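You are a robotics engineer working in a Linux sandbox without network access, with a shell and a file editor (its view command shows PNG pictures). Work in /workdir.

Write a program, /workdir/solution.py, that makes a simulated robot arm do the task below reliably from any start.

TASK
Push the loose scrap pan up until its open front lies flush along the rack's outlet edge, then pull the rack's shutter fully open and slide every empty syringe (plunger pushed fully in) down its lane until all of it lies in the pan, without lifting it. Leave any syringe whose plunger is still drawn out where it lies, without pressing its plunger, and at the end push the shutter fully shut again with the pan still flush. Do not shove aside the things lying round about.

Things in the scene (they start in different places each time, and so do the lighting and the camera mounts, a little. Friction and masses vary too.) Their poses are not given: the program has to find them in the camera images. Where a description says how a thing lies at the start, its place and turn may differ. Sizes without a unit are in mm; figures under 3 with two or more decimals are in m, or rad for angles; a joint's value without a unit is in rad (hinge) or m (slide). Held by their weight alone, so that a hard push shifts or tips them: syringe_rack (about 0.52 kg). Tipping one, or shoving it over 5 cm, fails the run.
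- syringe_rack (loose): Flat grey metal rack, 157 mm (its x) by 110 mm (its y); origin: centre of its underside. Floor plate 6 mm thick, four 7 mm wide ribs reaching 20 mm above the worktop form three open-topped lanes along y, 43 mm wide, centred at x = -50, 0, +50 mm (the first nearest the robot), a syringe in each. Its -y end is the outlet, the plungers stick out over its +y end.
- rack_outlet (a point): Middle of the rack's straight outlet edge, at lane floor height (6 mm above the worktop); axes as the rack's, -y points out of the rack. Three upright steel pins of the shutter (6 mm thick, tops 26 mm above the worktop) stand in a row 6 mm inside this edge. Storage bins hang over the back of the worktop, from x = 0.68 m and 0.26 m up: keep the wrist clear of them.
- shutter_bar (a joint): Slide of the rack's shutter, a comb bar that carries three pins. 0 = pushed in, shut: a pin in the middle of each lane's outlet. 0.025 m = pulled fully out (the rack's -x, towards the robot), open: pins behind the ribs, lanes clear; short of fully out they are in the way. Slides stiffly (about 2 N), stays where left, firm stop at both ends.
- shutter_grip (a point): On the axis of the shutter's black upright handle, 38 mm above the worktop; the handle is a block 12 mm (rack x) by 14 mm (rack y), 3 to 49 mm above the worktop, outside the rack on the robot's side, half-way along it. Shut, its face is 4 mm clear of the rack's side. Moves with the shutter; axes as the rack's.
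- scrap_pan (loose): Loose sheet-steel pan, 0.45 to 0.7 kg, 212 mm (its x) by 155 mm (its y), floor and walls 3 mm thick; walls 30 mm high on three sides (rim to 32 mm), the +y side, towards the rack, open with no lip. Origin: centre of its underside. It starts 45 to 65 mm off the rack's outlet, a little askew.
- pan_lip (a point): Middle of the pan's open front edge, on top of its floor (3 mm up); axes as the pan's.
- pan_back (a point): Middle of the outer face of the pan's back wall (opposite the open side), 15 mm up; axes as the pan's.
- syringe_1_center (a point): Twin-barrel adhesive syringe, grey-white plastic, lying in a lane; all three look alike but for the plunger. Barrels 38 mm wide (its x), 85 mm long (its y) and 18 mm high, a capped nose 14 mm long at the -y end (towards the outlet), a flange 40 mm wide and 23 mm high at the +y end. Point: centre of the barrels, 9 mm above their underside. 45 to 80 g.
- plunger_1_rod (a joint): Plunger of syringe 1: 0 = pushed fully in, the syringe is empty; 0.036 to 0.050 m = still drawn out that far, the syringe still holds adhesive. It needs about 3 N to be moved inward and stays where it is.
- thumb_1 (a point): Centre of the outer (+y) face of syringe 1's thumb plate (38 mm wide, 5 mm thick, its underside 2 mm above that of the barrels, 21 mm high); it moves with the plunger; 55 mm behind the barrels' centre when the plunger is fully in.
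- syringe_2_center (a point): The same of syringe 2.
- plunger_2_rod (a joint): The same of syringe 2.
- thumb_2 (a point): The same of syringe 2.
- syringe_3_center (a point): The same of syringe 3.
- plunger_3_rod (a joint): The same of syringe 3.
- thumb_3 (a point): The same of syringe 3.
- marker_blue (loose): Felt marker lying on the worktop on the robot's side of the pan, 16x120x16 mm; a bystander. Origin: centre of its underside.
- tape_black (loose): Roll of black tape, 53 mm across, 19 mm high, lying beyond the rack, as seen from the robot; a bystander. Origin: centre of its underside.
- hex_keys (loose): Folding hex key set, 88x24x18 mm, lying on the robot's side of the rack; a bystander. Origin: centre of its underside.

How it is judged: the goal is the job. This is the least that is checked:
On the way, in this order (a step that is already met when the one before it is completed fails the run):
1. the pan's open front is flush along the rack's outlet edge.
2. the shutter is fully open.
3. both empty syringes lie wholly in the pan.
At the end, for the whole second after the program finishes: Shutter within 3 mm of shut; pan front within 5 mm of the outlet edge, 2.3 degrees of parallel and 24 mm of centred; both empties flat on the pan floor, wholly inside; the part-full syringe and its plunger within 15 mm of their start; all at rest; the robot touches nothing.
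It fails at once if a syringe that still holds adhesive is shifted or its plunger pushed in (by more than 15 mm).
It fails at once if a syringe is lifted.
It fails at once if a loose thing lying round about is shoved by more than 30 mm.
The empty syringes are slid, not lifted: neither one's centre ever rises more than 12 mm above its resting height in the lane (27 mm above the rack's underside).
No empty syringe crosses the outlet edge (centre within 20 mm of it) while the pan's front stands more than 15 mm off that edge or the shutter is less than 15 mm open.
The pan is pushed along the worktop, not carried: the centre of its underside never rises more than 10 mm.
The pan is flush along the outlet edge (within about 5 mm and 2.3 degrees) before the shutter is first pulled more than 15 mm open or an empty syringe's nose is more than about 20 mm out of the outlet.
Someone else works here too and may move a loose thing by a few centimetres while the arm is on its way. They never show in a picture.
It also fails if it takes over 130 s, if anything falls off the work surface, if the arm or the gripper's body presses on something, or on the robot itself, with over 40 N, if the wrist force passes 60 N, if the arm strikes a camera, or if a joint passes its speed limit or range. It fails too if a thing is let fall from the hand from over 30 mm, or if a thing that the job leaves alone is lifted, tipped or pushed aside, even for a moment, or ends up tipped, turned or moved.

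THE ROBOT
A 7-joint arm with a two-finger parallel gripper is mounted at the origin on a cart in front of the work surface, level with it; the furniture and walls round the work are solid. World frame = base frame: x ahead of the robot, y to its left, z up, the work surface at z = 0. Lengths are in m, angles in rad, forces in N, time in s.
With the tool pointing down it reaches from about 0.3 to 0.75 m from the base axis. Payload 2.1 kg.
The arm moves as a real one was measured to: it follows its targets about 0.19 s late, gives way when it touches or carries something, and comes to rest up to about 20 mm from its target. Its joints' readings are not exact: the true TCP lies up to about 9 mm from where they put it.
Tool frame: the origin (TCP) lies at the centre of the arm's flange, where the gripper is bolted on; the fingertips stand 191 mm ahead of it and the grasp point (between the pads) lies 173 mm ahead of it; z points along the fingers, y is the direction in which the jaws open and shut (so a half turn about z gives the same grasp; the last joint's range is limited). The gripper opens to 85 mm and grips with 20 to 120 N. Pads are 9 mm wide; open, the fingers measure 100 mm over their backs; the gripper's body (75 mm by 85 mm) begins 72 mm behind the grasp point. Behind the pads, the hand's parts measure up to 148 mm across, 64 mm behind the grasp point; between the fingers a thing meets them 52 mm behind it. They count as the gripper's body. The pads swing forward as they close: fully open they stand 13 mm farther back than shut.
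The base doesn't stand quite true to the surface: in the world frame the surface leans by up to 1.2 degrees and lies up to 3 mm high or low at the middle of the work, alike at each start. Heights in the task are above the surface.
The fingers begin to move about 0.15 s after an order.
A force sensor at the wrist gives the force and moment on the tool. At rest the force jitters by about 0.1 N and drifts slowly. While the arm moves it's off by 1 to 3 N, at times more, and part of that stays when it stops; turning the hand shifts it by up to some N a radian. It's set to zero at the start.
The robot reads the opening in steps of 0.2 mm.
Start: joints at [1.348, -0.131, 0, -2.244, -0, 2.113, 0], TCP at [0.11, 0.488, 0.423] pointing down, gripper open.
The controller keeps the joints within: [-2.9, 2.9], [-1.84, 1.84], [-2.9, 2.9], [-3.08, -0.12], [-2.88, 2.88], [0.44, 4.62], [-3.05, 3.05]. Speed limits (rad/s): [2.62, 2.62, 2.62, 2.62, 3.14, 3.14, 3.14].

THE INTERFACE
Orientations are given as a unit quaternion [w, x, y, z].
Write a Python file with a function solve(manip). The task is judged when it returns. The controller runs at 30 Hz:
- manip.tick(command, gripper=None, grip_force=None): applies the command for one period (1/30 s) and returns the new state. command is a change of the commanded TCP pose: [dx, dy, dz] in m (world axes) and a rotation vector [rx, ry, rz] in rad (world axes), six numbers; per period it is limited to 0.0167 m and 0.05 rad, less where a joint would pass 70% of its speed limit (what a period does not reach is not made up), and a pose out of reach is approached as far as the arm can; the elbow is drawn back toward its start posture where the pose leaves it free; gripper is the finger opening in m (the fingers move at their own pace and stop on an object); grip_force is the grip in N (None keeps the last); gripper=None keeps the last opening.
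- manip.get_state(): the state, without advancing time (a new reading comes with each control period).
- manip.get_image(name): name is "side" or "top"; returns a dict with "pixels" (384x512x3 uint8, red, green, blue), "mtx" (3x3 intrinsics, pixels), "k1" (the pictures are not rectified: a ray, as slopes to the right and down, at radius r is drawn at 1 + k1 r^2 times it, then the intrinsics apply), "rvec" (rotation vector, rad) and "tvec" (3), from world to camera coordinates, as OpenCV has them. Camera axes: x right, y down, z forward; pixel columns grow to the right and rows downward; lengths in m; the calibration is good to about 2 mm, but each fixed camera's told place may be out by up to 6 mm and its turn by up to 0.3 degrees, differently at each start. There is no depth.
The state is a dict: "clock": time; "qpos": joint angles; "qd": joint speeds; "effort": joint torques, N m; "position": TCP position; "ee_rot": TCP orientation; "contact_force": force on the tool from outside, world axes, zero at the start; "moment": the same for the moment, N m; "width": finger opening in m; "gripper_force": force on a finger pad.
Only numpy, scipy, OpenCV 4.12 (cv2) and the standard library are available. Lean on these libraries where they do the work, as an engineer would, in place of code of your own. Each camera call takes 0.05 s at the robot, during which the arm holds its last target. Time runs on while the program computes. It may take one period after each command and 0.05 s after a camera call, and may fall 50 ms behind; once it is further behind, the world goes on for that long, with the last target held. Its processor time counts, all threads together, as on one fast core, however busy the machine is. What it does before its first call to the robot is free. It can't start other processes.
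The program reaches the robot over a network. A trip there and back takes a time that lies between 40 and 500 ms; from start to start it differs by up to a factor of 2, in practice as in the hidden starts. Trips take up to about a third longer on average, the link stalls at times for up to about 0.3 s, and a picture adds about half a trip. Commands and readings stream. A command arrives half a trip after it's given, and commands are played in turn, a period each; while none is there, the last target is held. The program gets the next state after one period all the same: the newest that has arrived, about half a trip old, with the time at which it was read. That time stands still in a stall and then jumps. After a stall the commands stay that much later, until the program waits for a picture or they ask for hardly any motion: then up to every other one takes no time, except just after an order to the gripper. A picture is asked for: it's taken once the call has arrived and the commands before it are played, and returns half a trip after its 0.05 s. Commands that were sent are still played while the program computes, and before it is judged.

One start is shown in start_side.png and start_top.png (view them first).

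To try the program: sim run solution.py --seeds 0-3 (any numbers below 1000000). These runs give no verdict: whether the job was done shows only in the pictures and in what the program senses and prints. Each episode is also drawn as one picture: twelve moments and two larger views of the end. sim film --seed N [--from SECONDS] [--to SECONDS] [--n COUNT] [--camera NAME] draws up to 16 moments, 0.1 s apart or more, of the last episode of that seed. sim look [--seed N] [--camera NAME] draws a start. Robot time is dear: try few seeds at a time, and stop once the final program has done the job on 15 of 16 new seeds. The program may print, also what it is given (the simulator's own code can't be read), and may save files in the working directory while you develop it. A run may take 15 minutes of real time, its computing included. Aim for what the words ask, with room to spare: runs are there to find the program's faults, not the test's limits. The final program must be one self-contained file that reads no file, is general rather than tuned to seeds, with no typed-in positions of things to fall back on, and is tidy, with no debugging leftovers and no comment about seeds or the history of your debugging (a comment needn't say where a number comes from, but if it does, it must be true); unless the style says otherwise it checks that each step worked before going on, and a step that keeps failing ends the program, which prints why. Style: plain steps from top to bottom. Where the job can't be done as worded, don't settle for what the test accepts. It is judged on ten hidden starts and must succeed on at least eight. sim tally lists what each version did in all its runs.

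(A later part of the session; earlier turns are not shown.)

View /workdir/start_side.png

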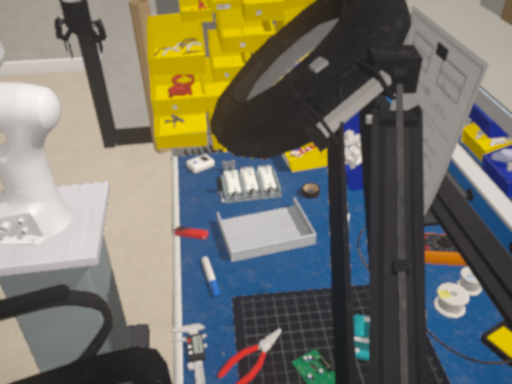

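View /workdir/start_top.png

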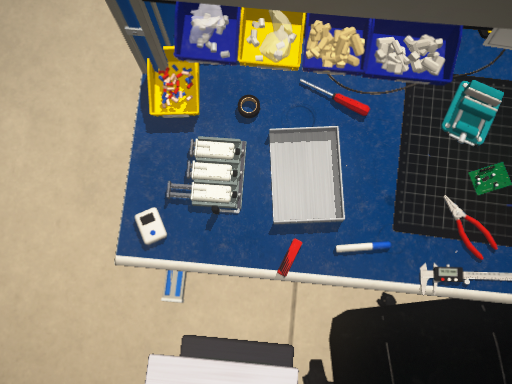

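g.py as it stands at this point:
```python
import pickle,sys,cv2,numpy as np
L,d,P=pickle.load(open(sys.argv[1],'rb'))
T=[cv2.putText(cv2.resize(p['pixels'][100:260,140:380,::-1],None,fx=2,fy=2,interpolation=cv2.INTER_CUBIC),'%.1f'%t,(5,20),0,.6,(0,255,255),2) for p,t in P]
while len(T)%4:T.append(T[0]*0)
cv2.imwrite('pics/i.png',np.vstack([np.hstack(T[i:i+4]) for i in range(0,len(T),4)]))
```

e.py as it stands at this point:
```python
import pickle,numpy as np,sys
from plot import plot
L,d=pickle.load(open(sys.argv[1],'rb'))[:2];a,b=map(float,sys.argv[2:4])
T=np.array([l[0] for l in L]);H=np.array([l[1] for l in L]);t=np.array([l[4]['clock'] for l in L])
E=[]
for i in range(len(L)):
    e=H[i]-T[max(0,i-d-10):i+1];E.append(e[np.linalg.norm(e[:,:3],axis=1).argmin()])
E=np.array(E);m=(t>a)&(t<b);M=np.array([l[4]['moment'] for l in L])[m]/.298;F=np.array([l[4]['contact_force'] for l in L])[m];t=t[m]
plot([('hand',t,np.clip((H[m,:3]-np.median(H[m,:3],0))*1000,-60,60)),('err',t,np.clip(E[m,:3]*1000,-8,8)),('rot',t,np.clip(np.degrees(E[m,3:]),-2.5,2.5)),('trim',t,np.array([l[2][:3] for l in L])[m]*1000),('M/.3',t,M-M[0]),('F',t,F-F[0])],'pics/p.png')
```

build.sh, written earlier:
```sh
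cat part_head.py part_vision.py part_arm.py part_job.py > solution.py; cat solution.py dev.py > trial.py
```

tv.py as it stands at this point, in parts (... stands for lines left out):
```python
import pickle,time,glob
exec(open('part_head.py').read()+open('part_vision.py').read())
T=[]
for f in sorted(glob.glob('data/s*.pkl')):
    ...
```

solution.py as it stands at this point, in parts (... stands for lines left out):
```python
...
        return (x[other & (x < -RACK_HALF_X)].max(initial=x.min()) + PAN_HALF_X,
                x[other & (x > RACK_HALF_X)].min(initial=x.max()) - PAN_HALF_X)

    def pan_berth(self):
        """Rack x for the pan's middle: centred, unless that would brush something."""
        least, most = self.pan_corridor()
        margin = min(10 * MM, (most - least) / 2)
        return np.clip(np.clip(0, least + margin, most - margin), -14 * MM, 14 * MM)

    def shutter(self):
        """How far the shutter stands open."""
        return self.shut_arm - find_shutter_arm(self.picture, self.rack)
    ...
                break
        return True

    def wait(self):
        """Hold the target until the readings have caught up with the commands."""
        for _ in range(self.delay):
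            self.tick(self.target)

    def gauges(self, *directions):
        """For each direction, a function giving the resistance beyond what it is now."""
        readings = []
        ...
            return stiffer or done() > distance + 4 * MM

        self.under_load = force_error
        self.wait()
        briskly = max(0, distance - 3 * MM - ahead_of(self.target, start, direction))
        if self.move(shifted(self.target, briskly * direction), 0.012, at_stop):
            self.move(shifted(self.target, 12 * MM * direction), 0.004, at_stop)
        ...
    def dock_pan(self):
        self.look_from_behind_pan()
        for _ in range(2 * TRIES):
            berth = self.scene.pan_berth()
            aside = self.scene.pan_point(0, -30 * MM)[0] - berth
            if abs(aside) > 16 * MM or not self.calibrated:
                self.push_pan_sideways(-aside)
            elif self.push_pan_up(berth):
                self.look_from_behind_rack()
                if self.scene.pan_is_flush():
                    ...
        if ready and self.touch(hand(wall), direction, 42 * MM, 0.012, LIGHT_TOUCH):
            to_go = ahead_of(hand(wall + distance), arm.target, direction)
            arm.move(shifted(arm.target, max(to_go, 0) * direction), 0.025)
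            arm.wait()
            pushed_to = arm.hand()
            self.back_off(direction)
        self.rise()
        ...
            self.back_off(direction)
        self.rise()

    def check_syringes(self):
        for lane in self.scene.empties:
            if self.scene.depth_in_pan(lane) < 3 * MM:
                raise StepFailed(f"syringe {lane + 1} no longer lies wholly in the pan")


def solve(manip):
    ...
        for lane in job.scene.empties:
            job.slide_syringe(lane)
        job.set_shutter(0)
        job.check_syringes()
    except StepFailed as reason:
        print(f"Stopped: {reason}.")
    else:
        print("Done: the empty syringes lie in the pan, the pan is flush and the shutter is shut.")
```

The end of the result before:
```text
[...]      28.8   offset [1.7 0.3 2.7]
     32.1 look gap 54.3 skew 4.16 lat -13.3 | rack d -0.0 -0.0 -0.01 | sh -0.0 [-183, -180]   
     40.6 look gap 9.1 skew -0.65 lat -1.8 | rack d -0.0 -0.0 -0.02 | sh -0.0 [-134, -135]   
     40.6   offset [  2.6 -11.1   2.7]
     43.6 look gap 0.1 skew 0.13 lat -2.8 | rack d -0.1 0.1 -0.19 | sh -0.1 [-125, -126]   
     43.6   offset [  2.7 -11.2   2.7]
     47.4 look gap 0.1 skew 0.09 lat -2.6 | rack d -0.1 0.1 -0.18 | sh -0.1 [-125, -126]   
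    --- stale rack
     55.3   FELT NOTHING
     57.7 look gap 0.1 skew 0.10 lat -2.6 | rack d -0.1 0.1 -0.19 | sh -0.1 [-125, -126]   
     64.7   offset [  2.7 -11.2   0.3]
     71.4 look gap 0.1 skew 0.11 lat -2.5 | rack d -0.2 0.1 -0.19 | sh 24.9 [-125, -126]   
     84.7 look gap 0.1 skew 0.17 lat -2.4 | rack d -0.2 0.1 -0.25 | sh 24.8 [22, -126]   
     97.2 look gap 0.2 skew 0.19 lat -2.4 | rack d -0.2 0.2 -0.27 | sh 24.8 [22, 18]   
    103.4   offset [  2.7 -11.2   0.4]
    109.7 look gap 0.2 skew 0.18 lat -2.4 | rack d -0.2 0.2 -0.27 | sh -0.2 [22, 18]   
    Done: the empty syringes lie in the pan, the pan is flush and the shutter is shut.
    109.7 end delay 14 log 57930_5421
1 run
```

```bash
cd /workdir; sim tally | tail -8; python3 g.py data/r75125_5310.pkl; python3 e.py data/r75125_5310.pkl 26 36
```

View /workdir/pics/i.png

View /workdir/pics/p.png

```text
version 6, trial.py: 1 runs, on seeds 0; peak wrist force 10 N, highest fall 0 mm, largest shift of a thing to be left alone 2 mm
version 7, trial.py: 4 runs, on seeds 1-4; peak wrist force 9 N, highest fall 0 mm, largest shift of a thing to be left alone 1 mm
version 8, trial.py: 7 runs, on seeds 5-11; peak wrist force 9 N, highest fall 0 mm, largest shift of a thing to be left alone 3 mm
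version 9, trial.py: 6 runs, on seeds 6,9,12-15; peak wrist force 12 N, highest fall 0 mm, largest shift of a thing to be left alone 11 mm
version 10, ta.py: 1 runs, on seeds 0; peak wrist force 12 N, highest fall 0 mm, largest shift of a thing to be left alone 1 mm
version 11, tb.py: 1 runs, on seeds 12; peak wrist force 11 N, highest fall 0 mm, largest shift of a thing to be left alone 1 mm
version 12, tc.py: 1 runs, on seeds 14; peak wrist force 10 N, highest fall 0 mm, largest shift of a thing to be left alone 0 mm
The program as it stands hasn't run.
```

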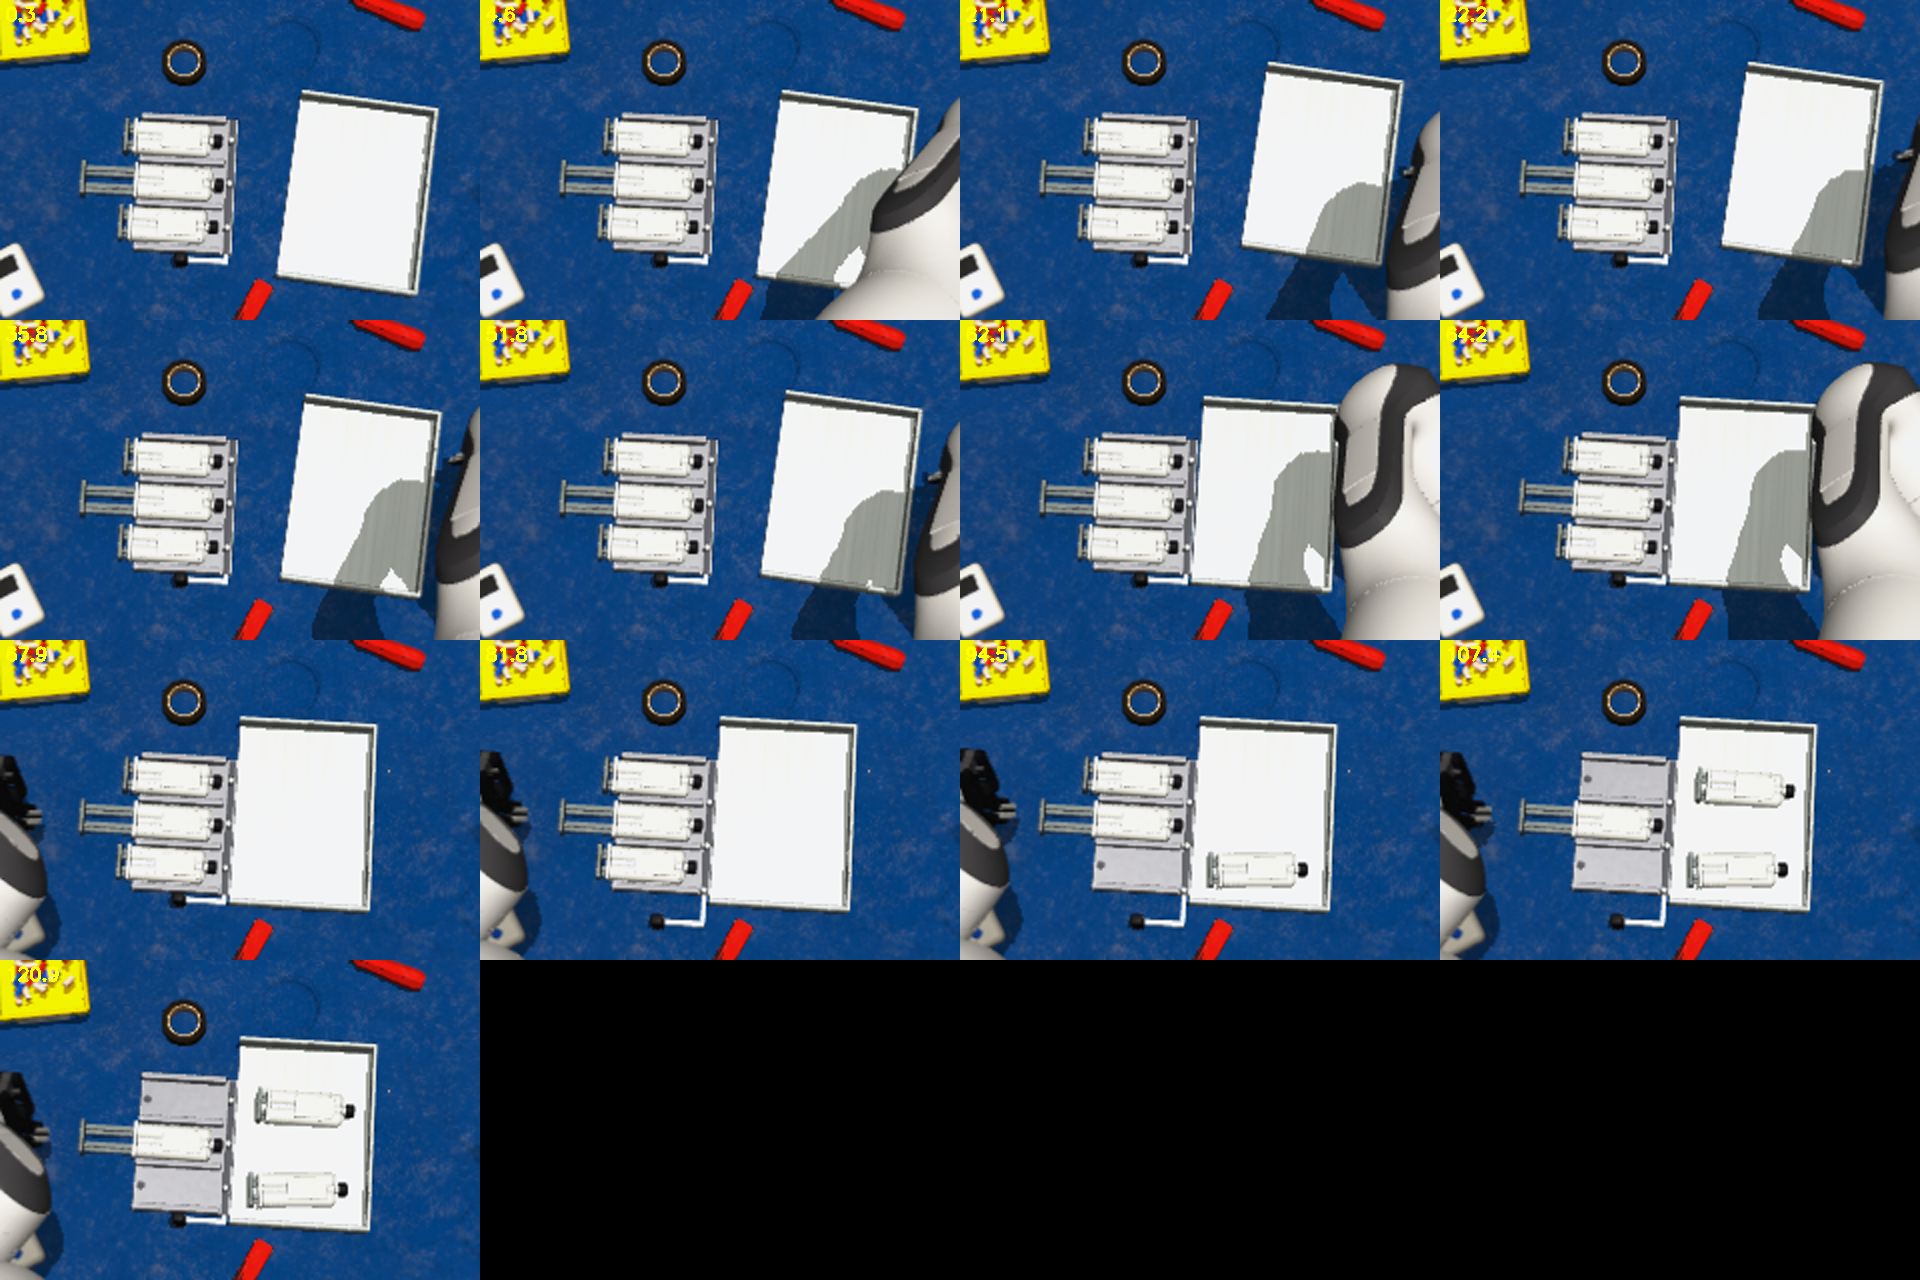

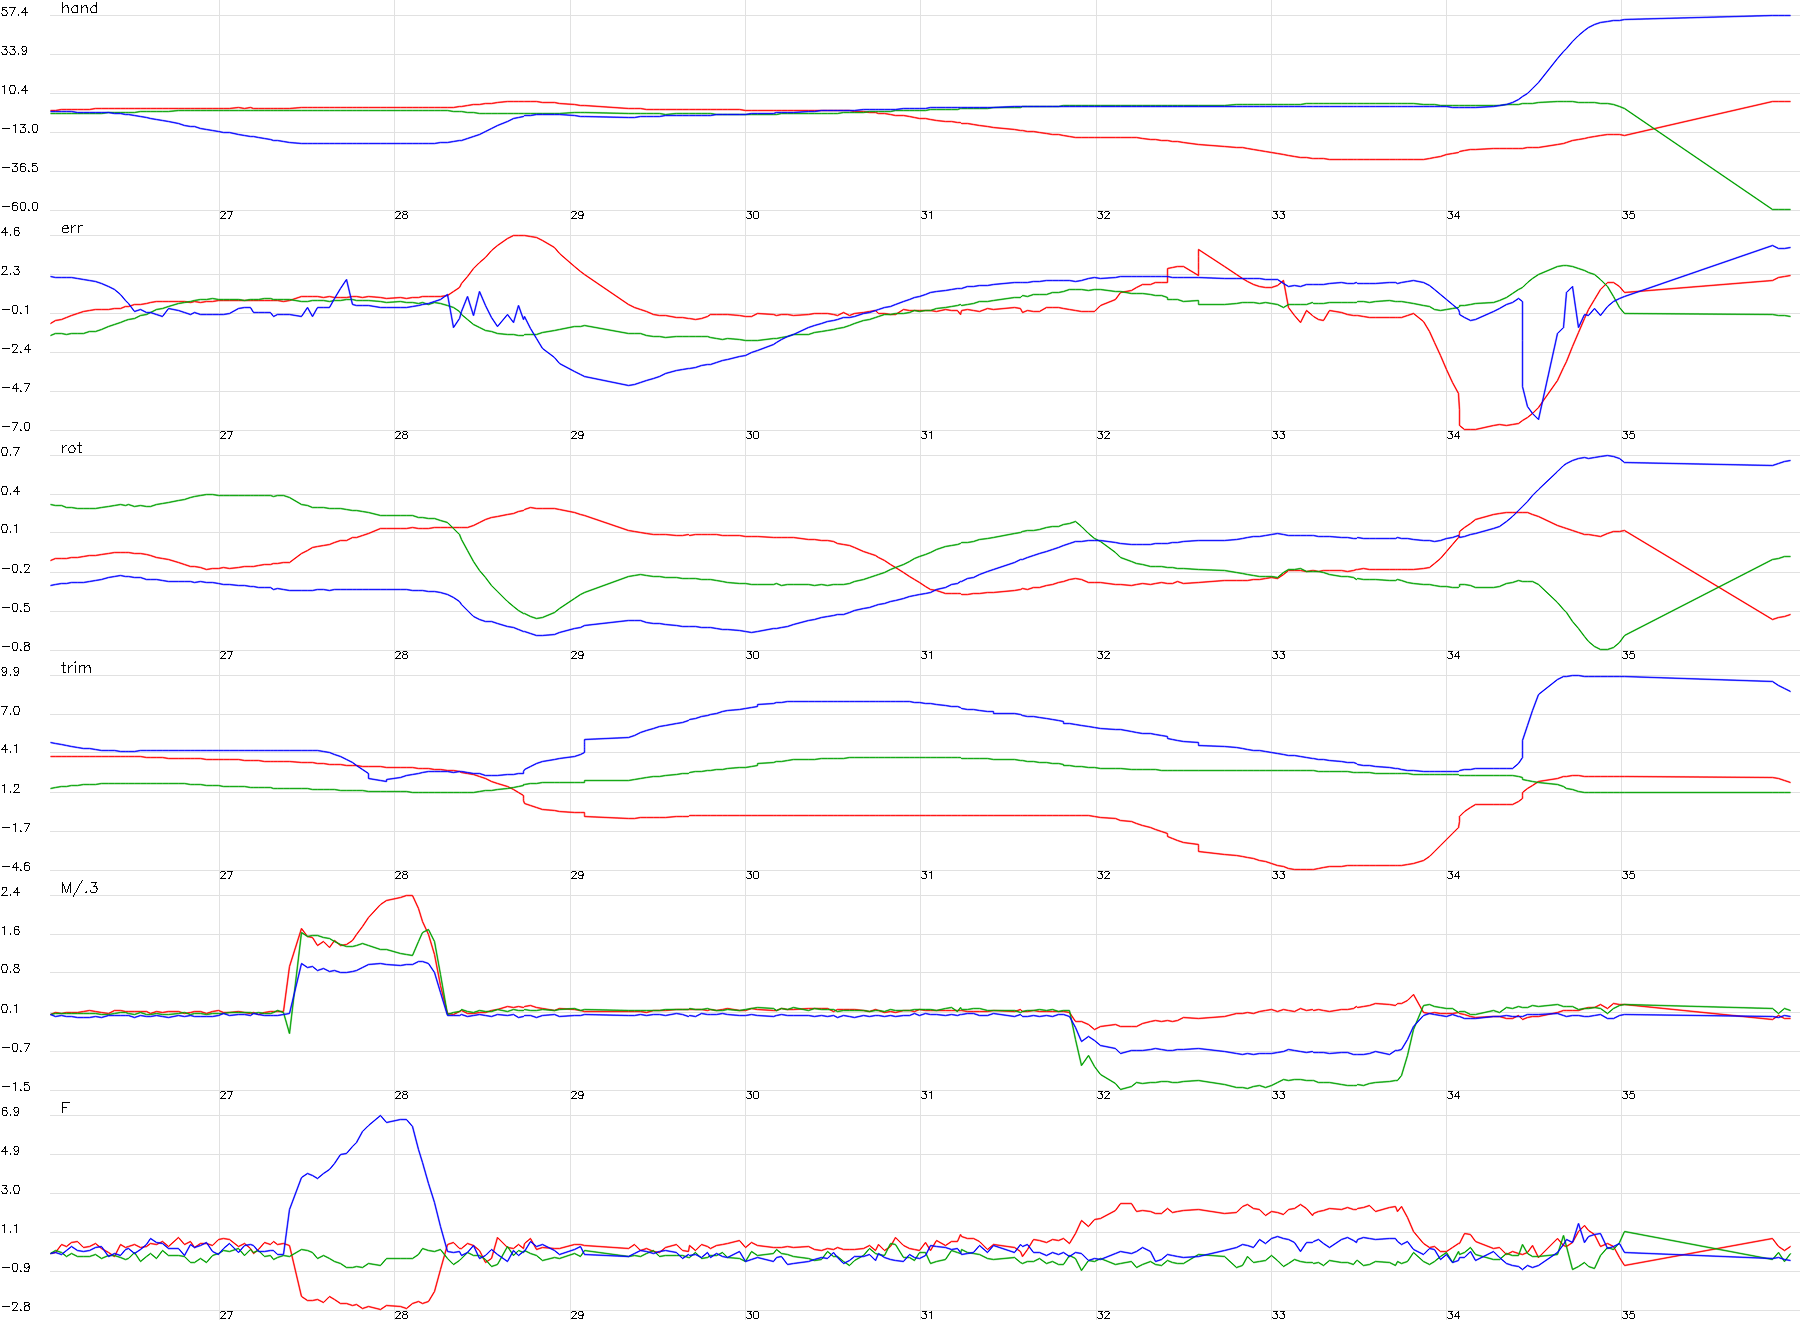

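```bash
cd /workdir; python3 - <<'E'
s=open('part_vision.py').read()
a=s.index('    def pan_berth');b=s.index('    def shutter(self)')
s=s[:a]+'''    def pan_route(self):
        """Where along the outlet to dock the pan (centred, unless that would brush something),
        how far to push it sideways first, and whether it would hit something without that."""
        least, most = self.pan_corridor()
        margin = min(7 * MM, (most - least) / 2)
        berth = np.clip(np.clip(0, least + margin, most - margin), -16 * MM, 16 * MM)
        lip, pivot = self.pan_point(0, PAN_HALF_Y)[0], self.pan_point(0, -30 * MM)[0]
        sidestep = np.clip(lip + berth - pivot, least + margin, most - margin) - lip
        return berth, sidestep, not least < lip < most

'''+s[b:]
s=s.replace("< 19 * MM","< 22 * MM")
open('part_vision.py','w').write(s)
s=open('part_job.py').read()
s=s.replace('''            berth = self.scene.pan_berth()
            aside = self.scene.pan_point(0, -30 * MM)[0] - berth
            if abs(aside) > 16 * MM or not self.calibrated:
                self.push_pan_sideways(-aside)
''','''            berth, sidestep, blocked = self.scene.pan_route()
            if not self.calibrated or abs(sidestep) > (5 * MM if blocked else 16 * MM):
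                self.push_pan_sideways(sidestep)
''')
s=s.replace('''            arm.wait()
            pushed_to''','''            arm.settle(3 * MM, 1.2)
            pushed_to''')
s=s.replace('''    def check_syringes(self):
        for lane in self.scene.empties:
            if self.scene.depth_in_pan(lane) < 3 * MM:
                raise StepFailed(f"syringe {lane + 1} no longer lies wholly in the pan")
''','''    def check_result(self):
        scene = self.scene
        depths = {lane + 1: round(scene.depth_in_pan(lane) / MM) for lane in scene.empties}
        if any(depth < 3 for depth in depths.values()):
            raise StepFailed("a syringe no longer lies wholly in the pan")
        print(f"Done. Syringes inside the pan's edge by {depths} mm; shutter {scene.shutter() / MM:.1f} mm open; "
              f"pan {scene.gap / MM:.1f} mm off the outlet, {np.degrees(scene.skew):.1f} deg askew, "
              f"{scene.pan_point(0, PAN_HALF_Y)[0] / MM:.0f} mm off centre.")
''').replace("job.check_syringes()","job.check_result()").replace('''    else:
        print("Done: the empty syringes lie in the pan, the pan is flush and the shutter is shut.")
''','')
open('part_job.py','w').write(s)
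s=open('part_arm.py').read()
a=s.index('    def wait(self)');b=s.index('    def gauges');s=s[:a]+s[b:]
s=s.replace("        self.wait()\n","        for _ in range(self.delay):\n            self.tick(self.target)\n")
open('part_arm.py','w').write(s)
E
sh build.sh; cat solution.py; sim run trial.py --seeds 12 | grep -v -e dragged -e drawn;  sim run trial.py --seeds 6 | grep -v -e dragged -e drawn; sim tally | tail -2
```

```text
"""Dock the scrap pan at the syringe rack, slide the empty syringes into it, shut the rack again.

The top camera gives the places of things relative to each other. The offset between the
camera's frame and the arm's readings is found by touch, as the job goes along.
"""
from collections import deque
from dataclasses import dataclass

import cv2
import numpy as np
from scipy.optimize import least_squares
from scipy.spatial.transform import Rotation

MM = 0.001

# Sizes of the things, each in its own frame.
RACK_HALF_X, RACK_HALF_Y = 78.5 * MM, 55 * MM
RACK_FLOOR, RIB_TOP = 6 * MM, 20 * MM
LANES = (-50 * MM, 0.0, 50 * MM)
HANDLE_X, HANDLE_TOP = -88.5 * MM, 49 * MM
SHUTTER_TRAVEL = 25 * MM
PAN_HALF_X, PAN_HALF_Y = 106 * MM, 77.5 * MM
PAN_SHEET, PAN_RIM = 3 * MM, 32 * MM
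PAN_MASS_Y = -8 * MM  # the back wall draws the centre of mass this way
THUMB_Z = (8 * MM, 29 * MM)
CAP_TO_THUMB = 106 * MM  # middle of the nose cap to the thumb plate's face, plunger in


class StepFailed(Exception):
    """A step did not work and the program has to end."""


# ---------------------------------------------------------------- seeing

@dataclass
class Pose:
    """Place and turn of a thing on the worktop."""
    x: float
    y: float
    yaw: float

    @property
    def axes(self):
        """The thing's x, y and z axes, as rows."""
        c, s = np.cos(self.yaw), np.sin(self.yaw)
        return np.array([[c, s, 0], [-s, c, 0], [0, 0, 1]])

    def world(self, x, y, z=0.0):
        return np.stack(np.broadcast_arrays(x, y, z), -1) @ self.axes + [self.x, self.y, 0]

    def local(self, point):
        return (point - [self.x, self.y, 0]) @ self.axes.T


class Picture:
    """One picture from the top camera, read at points given in the world."""

    def __init__(self, image):
        self.image = image
        self.eye = -cv2.Rodrigues(image["rvec"])[0].T @ image["tvec"]
        pixels = image["pixels"].astype(np.float32)
        red, blue = pixels[..., 0], pixels[..., 2]
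        self.brightness = pixels.mean(axis=2)
        mat_ratio = np.median((red / (blue + 1))[blue > 1.6 * red + 20])
        # Negative on the blue mat, lit or shaded; positive on grey, white and black things.
        self.solid = red - np.float32((1 + mat_ratio) / 2) * blue

    def read(self, layer, points):
        """Values of a layer at a two-dimensional array of world points."""
        image = self.image
        seen = points @ cv2.Rodrigues(image["rvec"])[0].T + image["tvec"]
        slope = seen[..., :2] / seen[..., 2:]
        slope *= 1 + image["k1"] * (slope ** 2).sum(axis=-1, keepdims=True)
        pixel = slope @ image["mtx"][:2, :2].T + image["mtx"][:2, 2]
        return cv2.remap(layer, pixel.astype(np.float32), None, cv2.INTER_LINEAR)


def edge(start, end, normal, heights):
    """Points along an upright face: rows of x, y, outward normal (2), bottom and top height."""
    count = max(3, int(np.linalg.norm(np.subtract(end, start)) / (2.5 * MM)))
    return np.hstack([np.linspace(start, end, count), np.tile([*normal, *heights], (count, 1))])


def edge_offsets(picture, pose, edges, reach):
    """How far outside each edge point the mat begins; NaN where none does within reach."""
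    points = pose.world(edges[:, 0], edges[:, 1])
    normals = edges[:, 2:4] @ pose.axes[:2]
    faces_away = ((points - picture.eye) * normals).sum(axis=1) > 0
    points[:, 2] = np.where(faces_away, edges[:, 5], edges[:, 4])
    step = 0.5 * MM
    along = np.arange(-reach, reach + 3 * MM, step)
    profile = picture.read(picture.solid, points[:, None] + along[:, None] * normals[:, None])
    inner, outer, beyond = profile[:, :-6], profile[:, 1:-5], profile[:, 6:]
    begins = (inner > 0) & (outer <= 0) & (beyond < 0)
    crossings = along[:-6] + step * inner / np.where(begins, inner - outer, 1)
    crossings[~begins] = np.inf
    nearest = crossings[np.arange(len(edges)), np.abs(crossings).argmin(axis=1)]
    return np.where(np.isfinite(nearest), nearest, np.nan)


def fit_outline(picture, pose, edges):
    """Lay an outline on the picture. Returns the pose and which of its points agree."""
    for reach in (14 * MM, 8 * MM, 4 * MM, 3 * MM):
        offsets = edge_offsets(picture, pose, edges, reach)
        seen = np.isfinite(offsets)
        if seen.sum() < 10:
            break
        x, y, nx, ny = edges[seen, :4].T
        slopes = np.column_stack([nx, ny, x * ny - y * nx])
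        shift = least_squares(lambda move: (slopes @ move - offsets[seen]) / MM, np.zeros(3),
                              jac=lambda _: slopes / MM, loss="cauchy", f_scale=reach / MM / 4).x
        pose = Pose(*pose.world(*shift[:2])[:2], pose.yaw + shift[2])
    return pose, np.abs(edge_offsets(picture, pose, edges, 3 * MM)) < 2 * MM


def search(picture, layer, template, centre, reach, yaws):
    """Pose near a centre at which template(x, y) correlates best with a layer."""
    cell, half = 3 * MM, 42
    cells = half + int(reach / cell)
    grid = np.arange(-cells, cells + 1) * cell
    x, y = np.meshgrid(grid, grid, indexing="ij")
    inner = slice(cells - half, cells + half + 1)
    weights = template(x[inner, inner], y[inner, inner]).astype(np.float32)
    matches = []
    for yaw in yaws:
        frame = Pose(*centre, yaw)
        view = picture.read(layer, frame.world(x, y, 12 * MM))
        _, score, _, (j, i) = cv2.minMaxLoc(cv2.matchTemplate(view, weights, cv2.TM_CCORR))
        found = frame.world(grid[i + half], grid[j + half])
        matches.append((score, Pose(*found[:2], yaw)))
    return max(matches, key=lambda match: match[0])[1]


def block(x, y, half_x, half_y):
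    return ((np.abs(x) <= half_x) & (np.abs(y) <= half_y)).astype(float)


def pan_template(x, y):
    """Solid, with a band of mat round it."""
    inside = block(x, y, PAN_HALF_X, PAN_HALF_Y)
    return inside - 2 * (block(x, y, PAN_HALF_X + 15 * MM, PAN_HALF_Y + 15 * MM) - inside)


def rack_template(x, y):
    """Solid from the outlet to the thumb plates, with mat beside and behind it; the pan may be in front."""
    inside = block(x, y - 8 * MM, RACK_HALF_X, RACK_HALF_Y + 8 * MM)
    return inside - 2.5 * (block(x, y - 17 * MM, RACK_HALF_X + 18 * MM, RACK_HALF_Y + 17 * MM) - inside)


def pan_outline():
    glare = 0.7 * MM  # the bright pan looks this much larger all round
    x, y, wall = PAN_HALF_X + glare, PAN_HALF_Y + glare, (0, PAN_RIM)
    return np.vstack([edge((-x + 6 * MM, y), (x - 6 * MM, y), (0, 1), (0, PAN_SHEET)),
                      edge((-x + 8 * MM, -y), (x - 8 * MM, -y), (0, -1), wall),
                      edge((x, -y + 8 * MM), (x, y - 8 * MM), (1, 0), wall),
                      edge((-x, -y + 8 * MM), (-x, y - 8 * MM), (-1, 0), wall)])


def rack_outline():
    """The stretches of the rack's outline that the shutter and the syringes leave free."""
    x, y, rib = RACK_HALF_X, RACK_HALF_Y, (0, RIB_TOP)
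    return np.vstack([edge((x, -38 * MM), (x, y - 4 * MM), (1, 0), rib),
                      edge((-x, 14 * MM), (-x, y - 4 * MM), (-1, 0), rib),
                      edge((-x + 5 * MM, -y), (x - 30 * MM, -y), (0, -1), (0, RACK_FLOOR))])


def thumb_edge(lane, y):
    return edge((LANES[lane] - 14 * MM, y), (LANES[lane] + 14 * MM, y), (0, 1), THUMB_Z)


def rear_edge(lane):
    return edge((LANES[lane] - 16 * MM, RACK_HALF_Y), (LANES[lane] + 16 * MM, RACK_HALF_Y),
                (0, 1), (0, RACK_FLOOR))


def locate(picture, name, edges, template, last):
    """Pose of a thing: where it was last seen if its outline still fits there, else searched."""
    def fit(start):
        pose, agree = fit_outline(picture, start, edges)
        across = edges[:, 2] != 0
        return pose, agree.sum() if min(agree[across].sum(), agree[~across].sum()) >= 14 else 0

    solid = np.sign(picture.solid)
    if last is None:
        starts = [search(picture, solid, template, (0.53, -0.06), 0.26, np.radians(np.arange(-30, 31, 4)))]
    else:
        starts = [last, search(picture, solid, template, (last.x, last.y), 0.09,
                               last.yaw + np.radians(np.arange(-16, 17, 4)))]
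    pose, support = max((fit(start) for start in starts), key=lambda result: result[1])
    if support == 0:
        raise StepFailed(f"the {name} is not to be seen")
    return pose


def find_cap(picture, rack, lane):
    """Rack y of the black nose cap of the syringe that is in, or has come out of, a lane."""
    x, y = np.meshgrid(LANES[lane] + np.arange(-24, 25) * MM, np.arange(-204, -14) * MM, indexing="ij")
    view = cv2.blur(picture.read(picture.brightness, rack.world(x, y, 15 * MM)), (7, 9))
    darkest, _, (j, i), _ = cv2.minMaxLoc(view[4:-4, 4:-4])
    if darkest > 0.4 * np.median(view):
        raise StepFailed(f"the nose of syringe {lane + 1} is not to be seen")
    return y[i + 4, j + 4]


def outermost_solid(picture, points, places):
    """The place at which the mat begins for good, along rows of points that lead away from a thing."""
    profile = np.median(picture.read(picture.solid, points), axis=0)
    solid = np.flatnonzero(profile[:-1] > 0)
    if len(solid) == 0 or profile[-1] > 0:
        raise StepFailed("the mat round the rack is hidden")
    last = solid[-1]
    return np.interp(0, -profile[last:last + 2], places[last:last + 2])


def find_thumb(picture, rack, lane):
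    """Rack y of the face of a thumb plate behind the rack."""
    y = np.arange(50, 135, 0.5) * MM
    x = LANES[lane] + np.arange(-14, 15, 2)[:, None] * MM
    return outermost_solid(picture, rack.world(x, y, THUMB_Z[1]), y)


def find_shutter_arm(picture, rack):
    """Rack x of the outer edge of the arm that joins the shutter's bar to its handle."""
    x = np.arange(-76, -122, -0.5) * MM
    y = np.arange(-44, -12, 2)[:, None] * MM
    return outermost_solid(picture, rack.world(x, y, RACK_FLOOR), x)


class Scene:
    """What the last picture showed."""

    def __init__(self, picture):
        self.picture = picture
        self.pan = locate(picture, "pan", pan_outline(), pan_template, None)
        self.rack = locate(picture, "rack", rack_outline(), rack_template, None)
        self.shut_arm = find_shutter_arm(picture, self.rack)
        self.start_thumbs = [find_thumb(picture, self.rack, lane) for lane in range(len(LANES))]
        self.empties = [lane for lane, thumb in enumerate(self.start_thumbs)
                        if thumb - find_cap(picture, self.rack, lane) < CAP_TO_THUMB + 18 * MM]
        self.pushed = set()  # lanes whose syringe has left its place

    def update(self, picture):
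        self.picture = picture
        self.pan = locate(picture, "pan", pan_outline(), pan_template, self.pan)
        rear = [rear_edge(lane) if lane in self.pushed else thumb_edge(lane, thumb)
                for lane, thumb in enumerate(self.start_thumbs)]
        self.rack = locate(picture, "rack", np.vstack([rack_outline(), *rear]), rack_template, self.rack)

    def pan_point(self, x, y):
        """A point of the pan in the rack's frame."""
        return self.rack.local(self.pan.world(x, y))

    @property
    def gap(self):
        return -RACK_HALF_Y - self.pan_point(0, PAN_HALF_Y)[1]

    @property
    def skew(self):
        return self.pan.yaw - self.rack.yaw

    def pan_is_flush(self, gap=3 * MM, skew=np.radians(1.5)):
        return self.gap < gap and abs(self.skew) < skew and abs(self.pan_point(0, PAN_HALF_Y)[0]) < 22 * MM

    def pan_corridor(self):
        """Least and greatest rack x of the pan's middle at which it gets past the things lying round about."""
        y_back = self.pan_point(0, -PAN_HALF_Y)[1]
        x, y = np.meshgrid(np.arange(-160, 161) * MM, np.arange(y_back - 100 * MM, -RACK_HALF_Y - 4 * MM, MM))
        points = self.rack.world(x, y)
        other = self.picture.read(self.picture.solid, points) > 0
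        eye = self.picture.eye
        for height in (0, PAN_RIM / 2, PAN_RIM):
            on_pan = self.pan.local(points + (eye - points) * height / eye[2])
            other &= block(on_pan[..., 0], on_pan[..., 1], PAN_HALF_X + 3 * MM, PAN_HALF_Y + 3 * MM) == 0
        other = cv2.morphologyEx(other.astype(np.uint8), cv2.MORPH_OPEN, np.ones((4, 4)))
        _, labels, stats, _ = cv2.connectedComponentsWithStats(other)
        small = stats[labels, cv2.CC_STAT_AREA] < 5000  # a larger patch is the arm overhead
        other = (labels > 0) & small & (y > y_back)
        return (x[other & (x < -RACK_HALF_X)].max(initial=x.min()) + PAN_HALF_X,
                x[other & (x > RACK_HALF_X)].min(initial=x.max()) - PAN_HALF_X)

    def pan_route(self):
        """Where along the outlet to dock the pan (centred, unless that would brush something),
        how far to push it sideways first, and whether it would hit something without that."""
        least, most = self.pan_corridor()
        margin = min(7 * MM, (most - least) / 2)
        berth = np.clip(np.clip(0, least + margin, most - margin), -16 * MM, 16 * MM)
        lip, pivot = self.pan_point(0, PAN_HALF_Y)[0], self.pan_point(0, -30 * MM)[0]
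        sidestep = np.clip(lip + berth - pivot, least + margin, most - margin) - lip
        return berth, sidestep, not least < lip < most

    def shutter(self):
        """How far the shutter stands open."""
        return self.shut_arm - find_shutter_arm(self.picture, self.rack)

    def depth_in_pan(self, lane):
        """How far an empty syringe's thumb plate lies inside the pan's front edge."""
        return self.pan_point(LANES[lane], PAN_HALF_Y)[1] - find_cap(self.picture, self.rack, lane) - CAP_TO_THUMB


# ---------------------------------------------------------------- moving

RATE = 30
UP = np.array([0, 0, 1.0])
LINKS = ((0, 0.333, 0), (0, 0, -1), (0, 0.316, 1), (0.0825, 0, 1),  # modified DH: a, d, sin(alpha)
         (-0.0825, 0.384, -1), (0, 0, 1), (0.088, 0.107, 1))
# Approximate servo model, without the third joint, which the controller keeps near zero.
JOINT_STIFFNESS = np.array([40, 30, 25, 35, 25, 10.0])
TOOL_STIFFNESS = np.array([750, 750, 750, 15, 15, 15.0])
JOINT_FRICTION = np.array([0.9, 1.4, 1.2, 0.5, 0.5, 0.4])
TIP_STIFFNESS = 800.0
SERVO_LAG = 0.19
TRIM_GAIN = np.array([2.5, 2.5, 2.5, 1.0, 0.7, 0.7])
TRIM_DEAD_BAND = np.array([0.3 * MM] * 3 + [0.002, 0.005, 0.005])
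TRIM_LIMIT = np.array([25 * MM] * 3 + [0.06] * 3)
OPEN, SHUT = 0.085, 0.0
FINGER_LENGTH = {OPEN: 0.178, SHUT: 0.191}
SENSOR_TO_FLANGE = 0.107
BINS_X, WRIST_CLEARANCE = 0.68, 0.075
DOWN = Rotation.from_matrix([[0, -1, 0], [-1, 0, 0], [0, 0, -1]])  # the wrist's bulge faces the robot


def jacobian(joints):
    """Flange twist per joint speed, without the third joint."""
    frame, origins, axes = np.eye(4), [], []
    for (a, d, sa), angle in zip(LINKS, joints):
        ca, c, s = 1 - abs(sa), np.cos(angle), np.sin(angle)
        frame = frame @ [[c, -s, 0, a], [s * ca, c * ca, -sa, -sa * d], [s * sa, c * sa, ca, ca * d], [0, 0, 0, 1]]
        origins.append(frame[:3, 3])
        axes.append(frame[:3, 2])
    return np.delete(np.hstack([np.cross(axes, frame[:3, 3] - origins), axes]).T, 2, axis=1)


def twist(start, end):
< truncated lines 334-518 >
...elf.target, self.trim)] * self.delay)
        self.state = self.manip.get_state()
        return Picture(image)


# ---------------------------------------------------------------- the job

CLEAR = 78 * MM              # fingertip height for travelling
PUSH_HEIGHT = 23 * MM        # on the pan's walls, yet above anything that lies round about
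FINGER_HALF_WIDTH = 4.5 * MM
FINGER_THICKNESS = 7.5 * MM
FINGER_SPREAD = 46 * MM      # open: from the middle of the hand to the middle of a finger
PAN_SLANT = (0.0, 0.43)      # lean and tilt that keep the arm out of the camera's view of the pan
LANE_SLANT = (-0.26, -0.26)  # the same for the rack; the lean keeps the wrist away from the bins
UPRIGHT = (0.0, 0.0)
LIGHT_TOUCH = 0.4            # N; less than it takes to move the pan
HANDLE_LOADS = (9.0, 6.5)    # N, shut and open: enough to hold the rack, too little to tip it
TRIES = 3


class Job:
    def __init__(self, manip):
        asked = manip.get_state()["clock"]
        picture = Picture(manip.get_image("top"))
        self.arm = Arm(manip, trip=np.clip(manip.get_state()["clock"] - asked - 0.05, 0.04, 0.55))
        self.scene = Scene(picture)
        self.offset = np.zeros(3)  # arm reading minus camera position
        self.calibrated = False

    # Small moves that the steps share.

    def hand_at(self, frame, x, y, z, slant):
        """Hand pose, square to a thing, with the fingertips' lowest corner z above the worktop."""
        corner = FINGER_THICKNESS * abs(np.sin(slant[0])) + FINGER_HALF_WIDTH * abs(np.sin(slant[1]))
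        return np.r_[frame.world(x, y, z + corner) + self.offset, frame.yaw, slant]

    def calibrate(self, expected, felt, direction):
        """Correct the offset along a direction in which the fingertips are in contact."""
        self.offset += ahead_of(felt, expected, direction) * direction

    def touch(self, expected, direction, reach, speed, force):
        """Feel for a surface and correct the offset by where it was. Returns whether it was felt."""
        felt = self.arm.feel(direction, reach, speed, force)
        if felt is not None:
            self.calibrate(expected, felt, direction)
        return felt is not None

    def hover(self, hand, speed=0.3):
        self.arm.move(np.r_[hand[:2], CLEAR + self.offset[2], hand[3:]], speed)

    def rise(self):
        self.hover(self.arm.target, 0.15)

    def back_off(self, direction):
        self.arm.move(shifted(self.arm.hand(), -8 * MM * direction), 0.06)

    def land(self, hand, tolerance=2.5 * MM):
        """Lower the fingertips to a pose from above. Returns False if they meet something on the way."""
        self.hover(hand)
        self.arm.settle(2 * tolerance, 1.5)
        blocked = self.arm.force_over(-UP, 4)
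        return self.arm.move(hand, 0.05, blocked) and self.arm.settle(tolerance, 1.5, blocked)

    def look(self):
        self.scene.update(self.arm.picture())

    def look_from_behind_pan(self):
        self.arm.set_opening(OPEN)
        hand = self.hand_at(self.scene.pan, -20 * MM, -PAN_HALF_Y - 30 * MM, 0, PAN_SLANT)
        self.hover(shifted(hand, [min(0, wrist_room(hand) - 15 * MM), 0, 0]))
        self.look()

    def look_from_behind_rack(self):
        self.arm.set_opening(SHUT)
        self.hover(self.hand_at(self.scene.rack, 0, 155 * MM, 0, LANE_SLANT))
        self.look()

    # Step 1: the pan.

    def dock_pan(self):
        self.look_from_behind_pan()
        for _ in range(2 * TRIES):
            berth, sidestep, blocked = self.scene.pan_route()
            if not self.calibrated or abs(sidestep) > (5 * MM if blocked else 16 * MM):
                self.push_pan_sideways(sidestep)
            elif self.push_pan_up(berth):
                self.look_from_behind_rack()
                if self.scene.pan_is_flush():
                    return
                self.look_from_behind_pan()
            else:
                self.look_from_behind_pan()
        raise StepFailed("the pan could not be pushed flush with the rack")

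    def push_pan_sideways(self, distance):
        """Feel for the pan's floor, then push its near wall (the far one is too close to the bins)."""
        arm, scene = self.arm, self.scene
        if abs(distance) < 3 * MM:  # a mere touch moves it farther than this, so go where there is room
            distance = -MM if scene.pan_point(0, 0)[0] - scene.pan_corridor()[0] > 15 * MM else MM
        side = np.sign(distance)
        direction = side * scene.pan.axes[0]
        inside = -PAN_HALF_X + PAN_SHEET + FINGER_THICKNESS + OPEN / 2  # the near finger's back on the wall
        outside = -PAN_HALF_X + OPEN / 2                                # its pad on the wall's outer face

        def hand(x, z=PUSH_HEIGHT):
            return self.hand_at(scene.pan, x, PAN_MASS_Y, z, PAN_SLANT)

        wall = inside if side < 0 else outside
        before, pushed_to = self.offset.copy(), None
        ready = (self.land(hand(inside + 20 * MM), 5 * MM)
                 and self.touch(hand(inside + 20 * MM, PAN_SHEET), -UP, 40 * MM, 0.018, 2.5))
        if ready and side < 0:
            arm.move(hand(inside + 20 * MM), 0.08)
            arm.settle(4 * MM, 1)
        elif ready:
            self.rise()
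            ready = self.land(hand(outside - 20 * MM), 3 * MM)
        if ready and self.touch(hand(wall), direction, 42 * MM, 0.012, LIGHT_TOUCH):
            to_go = ahead_of(hand(wall + distance), arm.target, direction)
            arm.move(shifted(arm.target, max(to_go, 0) * direction), 0.025)
            arm.settle(3 * MM, 1.2)
            pushed_to = arm.hand()
            self.back_off(direction)
        self.rise()
        self.look_from_behind_pan()
        # The wall must now stand where the finger left it; if not, someone moved the pan meanwhile.
        if pushed_to is not None and abs(ahead_of(pushed_to, hand(wall), direction)) < 5 * MM:
            self.calibrated = True
        else:
            self.offset[:2] = before[:2]

    def push_pan_up(self, berth):
        """Push the back wall with both fingers, which squares the pan. Returns whether it looks flush."""
        arm, scene = self.arm, self.scene
        ahead = scene.rack.axes[1]
        lead = FINGER_HALF_WIDTH * np.cos(PAN_SLANT[1])
        # Set towards the corner that lags, the hand turns the pan sooner; but the bins come first.
        room = min(wrist_room(self.hand_at(scene.rack, x, scene.pan_point(0, -PAN_HALF_Y)[1] - 30 * MM, 0, PAN_SLANT))
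                   for x in (berth, scene.pan_point(0, -PAN_HALF_Y)[0]))
        bias = np.clip(min(-0.15 * scene.skew, room), -30 * MM, 20 * MM)

        def at_wall(hand_skew):
            x, y, _ = scene.pan_point(bias, -PAN_HALF_Y)
            y -= FINGER_SPREAD * abs(np.tan(scene.skew - hand_skew)) + lead
            return self.hand_at(scene.rack, x, y, PUSH_HEIGHT, PAN_SLANT)

        def at_gap(gap):
            return self.hand_at(scene.rack, berth + bias, -RACK_HALF_Y - 2 * PAN_HALF_Y - lead - gap, 18 * MM, PAN_SLANT)

        contact, felt = at_wall(0), None
        if self.land(shifted(contact, -24 * MM * ahead)):
            speed = np.clip(ahead_of(at_gap(0), contact, ahead) / 2, 0.006, 0.02)
            felt = arm.feel(ahead, 44 * MM, speed, LIGHT_TOUCH)
        if felt is not None:
            # Stop short of the rack, whether it is the camera or the contact that tells the truth.
            short = 7 * MM + max(0, ahead_of(contact, felt, ahead))
            arm.move(at_gap(min(short, ahead_of(at_gap(0), felt, ahead))), 0.022)
            arm.settle(2 * MM, 0.7)
            self.look()
            for attempt in range(TRIES):
                contact = at_wall(arm.target[3] - scene.rack.yaw)
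                if abs(ahead_of(arm.hand(), contact, ahead) + self.offset @ ahead) > 25 * MM:
                    break  # the fingers are not at the wall
                self.calibrate(contact, arm.hand(), ahead)
                if attempt > 0 and scene.pan_is_flush(2 * MM, np.radians(0.9)):
                    break
                to_go = ahead_of(at_gap(-0.8 * MM if attempt == 0 else 0.5 * MM), arm.target, ahead)
                arm.move(arm.target + np.r_[to_go * ahead, np.clip(-scene.skew, -0.03, 0.03), 0, 0], 0.009)
                arm.settle(1 * MM, 0.7)
                self.look()
            self.back_off(ahead)
        self.rise()
        return felt is not None and scene.pan_is_flush()

    # Steps 2 and 4: the shutter.

    def set_shutter(self, goal):
        """Leave the shutter at one of its stops, with the pan flush."""
        for attempt in range(TRIES + 1):
            if not self.scene.pan_is_flush():
                self.dock_pan()
            opening = self.scene.shutter()
            if abs(opening - goal) < 2 * MM:
                return
            if attempt < TRIES:
                self.drag_handle(opening, goal)
                self.look_from_behind_rack()
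        raise StepFailed(f"the shutter stays {opening / MM:.0f} mm open instead of {goal / MM:.0f} mm")

    def drag_handle(self, opening, goal):
        """Take the handle along by its top: unless borne down on, the rack slips sooner than its slide does."""
        arm, rack = self.arm, self.scene.rack
        direction = np.sign(opening - goal) * rack.axes[0]
        contact = self.hand_at(rack, HANDLE_X - opening, 0, HANDLE_TOP, UPRIGHT)
        if self.land(shifted(contact, 9 * MM * UP)):
            gauges = arm.gauges(-UP, np.cross(UP, direction), direction)
            if self.touch(contact, -UP, 19 * MM, 0.007, 2):
                loads = np.interp([opening, goal], [0, SHUTTER_TRAVEL], HANDLE_LOADS)
                arm.drag(direction, abs(goal - opening), loads, gauges)
        self.rise()

    # Step 3: the syringes.

    def slide_syringe(self, lane):
        for _ in range(TRIES):
            self.set_shutter(SHUTTER_TRAVEL)
            self.push_thumb_plate(lane)
            self.look_from_behind_rack()
            if self.scene.depth_in_pan(lane) > 6 * MM:
                return
        raise StepFailed(f"syringe {lane + 1} would not slide into the pan")

    def push_thumb_plate(self, lane):
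        """Run the shut fingers down a lane: slowly past the shutter's pins, then on into the pan."""
        arm, scene = self.arm, self.scene
        direction = -scene.rack.axes[1]

        def hand(thumb_y):
            return self.hand_at(scene.rack, LANES[lane], thumb_y + FINGER_HALF_WIDTH, 13 * MM, LANE_SLANT)

        if self.land(hand(scene.start_thumbs[lane] + 16 * MM)):
            scene.pushed.add(lane)
            jammed = arm.force_over(direction, 1.5)
            if arm.move(hand(38 * MM), 0.022, jammed) and arm.move(hand(-RACK_HALF_Y - 18 * MM), 0.045, jammed):
                arm.settle(3 * MM, 1, jammed)
            self.back_off(direction)
        self.rise()

    def check_result(self):
        scene = self.scene
        depths = {lane + 1: round(scene.depth_in_pan(lane) / MM) for lane in scene.empties}
        if any(depth < 3 for depth in depths.values()):
            raise StepFailed("a syringe no longer lies wholly in the pan")
        print(f"Done. Syringes inside the pan's edge by {depths} mm; shutter {scene.shutter() / MM:.1f} mm open; "
              f"pan {scene.gap / MM:.1f} mm off the outlet, {np.degrees(scene.skew):.1f} deg askew, "
              f"{scene.pan_point(0, PAN_HALF_Y)[0] / MM:.0f} mm off centre.")


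def solve(manip):
    cv2.setNumThreads(1)
    try:
        job = Job(manip)
        job.dock_pan()
        job.set_shutter(SHUTTER_TRAVEL)
        for lane in job.scene.empties:
            job.slide_syringe(lane)
        job.set_shutter(0)
        job.check_result()
    except StepFailed as reason:
        print(f"Stopped: {reason}.")
seed 12: ran (91.43 s, 1.37 s of it while the program computed)
  peaks (forces smoothed over 0.04 s; joint_speed as a share of its limit): {'wrist_N': 11.33, 'joint_speed': 0.66}
  printed:
      0.6 look gap 60.6 skew -5.34 lat 5.8 | rack d 0.0 0.0 0.00 | sh 0.0 [-183, -193] [ 5. 54.] [0, 2] [0.533 0.003]
      4.8 look gap 60.5 skew -5.41 lat 5.7 | rack d -0.0 -0.0 0.00 | sh -0.0 [-183, -193] [ 5. 54.]  
     10.1   offset [0.  0.  2.4]
     16.9   offset [ 3.3 -0.4  2.4]
     20.7 look gap 62.7 skew -5.64 lat 20.9 | rack d -0.0 -0.0 0.00 | sh 0.0 [-185, -196] [ 5. 54.]  
     30.2 look gap 8.6 skew -0.90 lat 13.7 | rack d -0.0 -0.0 0.00 | sh -0.0 [-135, -137]   
     30.2   offset [ 3.  -7.5  2.4]
     33.4 look gap -0.4 skew 0.05 lat 14.1 | rack d 0.0 0.3 -0.51 | sh 0.1 [-128, -128]   
     33.4   offset [ 3.  -7.4  2.4]
     37.2 look gap -0.5 skew 0.03 lat 14.2 | rack d 0.0 0.3 -0.51 | sh 0.1 [-128, -128]   
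     44.1   offset [ 3.  -7.4  0.3]
     50.9 look gap -0.5 skew 0.03 lat 14.2 | rack d 0.0 0.3 -0.50 | sh 25.1 [-128, -128]   
     63.5 look gap -0.4 skew 0.17 lat 14.4 | rack d -0.0 0.4 -0.65 | sh 24.9 [19, -127]   
     76.7 look gap -0.2 skew 0.01 lat 14.2 | rack d 0.0 0.5 -0.48 | sh 25.1 [19, 21]   
     83.6   offset [ 3.  -7.4 -0.1]
     89.9 look gap -0.2 skew 0.01 lat 14.2 | rack d 0.0 0.5 -0.48 | sh 0.2 [19, 21]   
    Done. Syringes inside the pan's edge by {1: 19, 3: 21} mm; shutter 0.2 mm open; pan -0.2 mm off the outlet, 0.0 deg askew, 14 mm off centre.
     89.9 end delay 14 log 75125_5310
1 run
seed 6: ran (84.02 s, 1.33 s of it while the program computed)
  peaks (forces smoothed over 0.04 s; joint_speed as a share of its limit): {'wrist_N': 11.11, 'joint_speed': 0.64}
  printed:
      0.5 look gap 53.4 skew -2.56 lat 11.4 | rack d 0.0 0.0 0.00 | sh 0.0 [-174, -181] [-9. 53.] [0, 1] [ 0.566 -0.067]
      5.0 look gap 53.0 skew -2.67 lat 11.5 | rack d -0.0 -0.0 0.01 | sh -0.0 [-174, -181] [-9. 53.]  
     10.0   offset [0.  0.  3.8]
     14.3   offset [-0.8  0.   3.8]
     17.6 look gap 53.6 skew -2.37 lat 5.4 | rack d -0.0 -0.0 0.01 | sh -0.0 [-175, -182] [-9. 53.]  
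     25.5 look gap 6.1 skew -0.87 lat 1.3 | rack d 0.0 -0.1 0.04 | sh 0.1 [-128, -134]   
     25.5   offset [-0.8 -3.   3.8]
     28.2 look gap 1.1 skew -0.39 lat 0.8 | rack d 0.0 0.8 0.01 | sh 0.2 [-124, -129]   
     28.2   offset [-0.8 -1.6  3.8]
     31.8 look gap 1.0 skew -0.48 lat 0.7 | rack d -0.0 1.3 0.17 | sh 0.3 [-124, -129]   
     38.6   offset [-0.8 -1.6  1.5]
     45.0 look gap 1.0 skew -0.45 lat 0.8 | rack d -0.1 1.3 0.15 | sh 25.8 [-124, -129]   
     57.3 look gap 1.2 skew -0.27 lat 1.0 | rack d -0.1 1.4 -0.03 | sh 25.6 [26, -129]   
     70.0 look gap 1.0 skew -0.26 lat 1.0 | rack d -0.1 1.3 -0.04 | sh 25.6 [26, 20]   
     76.5   offset [-0.8 -1.6  1. ]
     82.5 look gap 1.0 skew -0.34 lat 0.8 | rack d 0.0 1.3 0.01 | sh 0.2 [26, 20]   
    Done. Syringes inside the pan's edge by {1: 26, 2: 20} mm; shutter 0.2 mm open; pan 1.0 mm off the outlet, -0.3 deg askew, 1 mm off centre.
     82.5 end delay 12 log 84021_5186
1 run
version 13, trial.py: 2 runs, on seeds 6,12; peak wrist force 11 N, highest fall 0 mm, largest shift of a thing to be left alone 1 mm
The program as it stands hasn't run.
```

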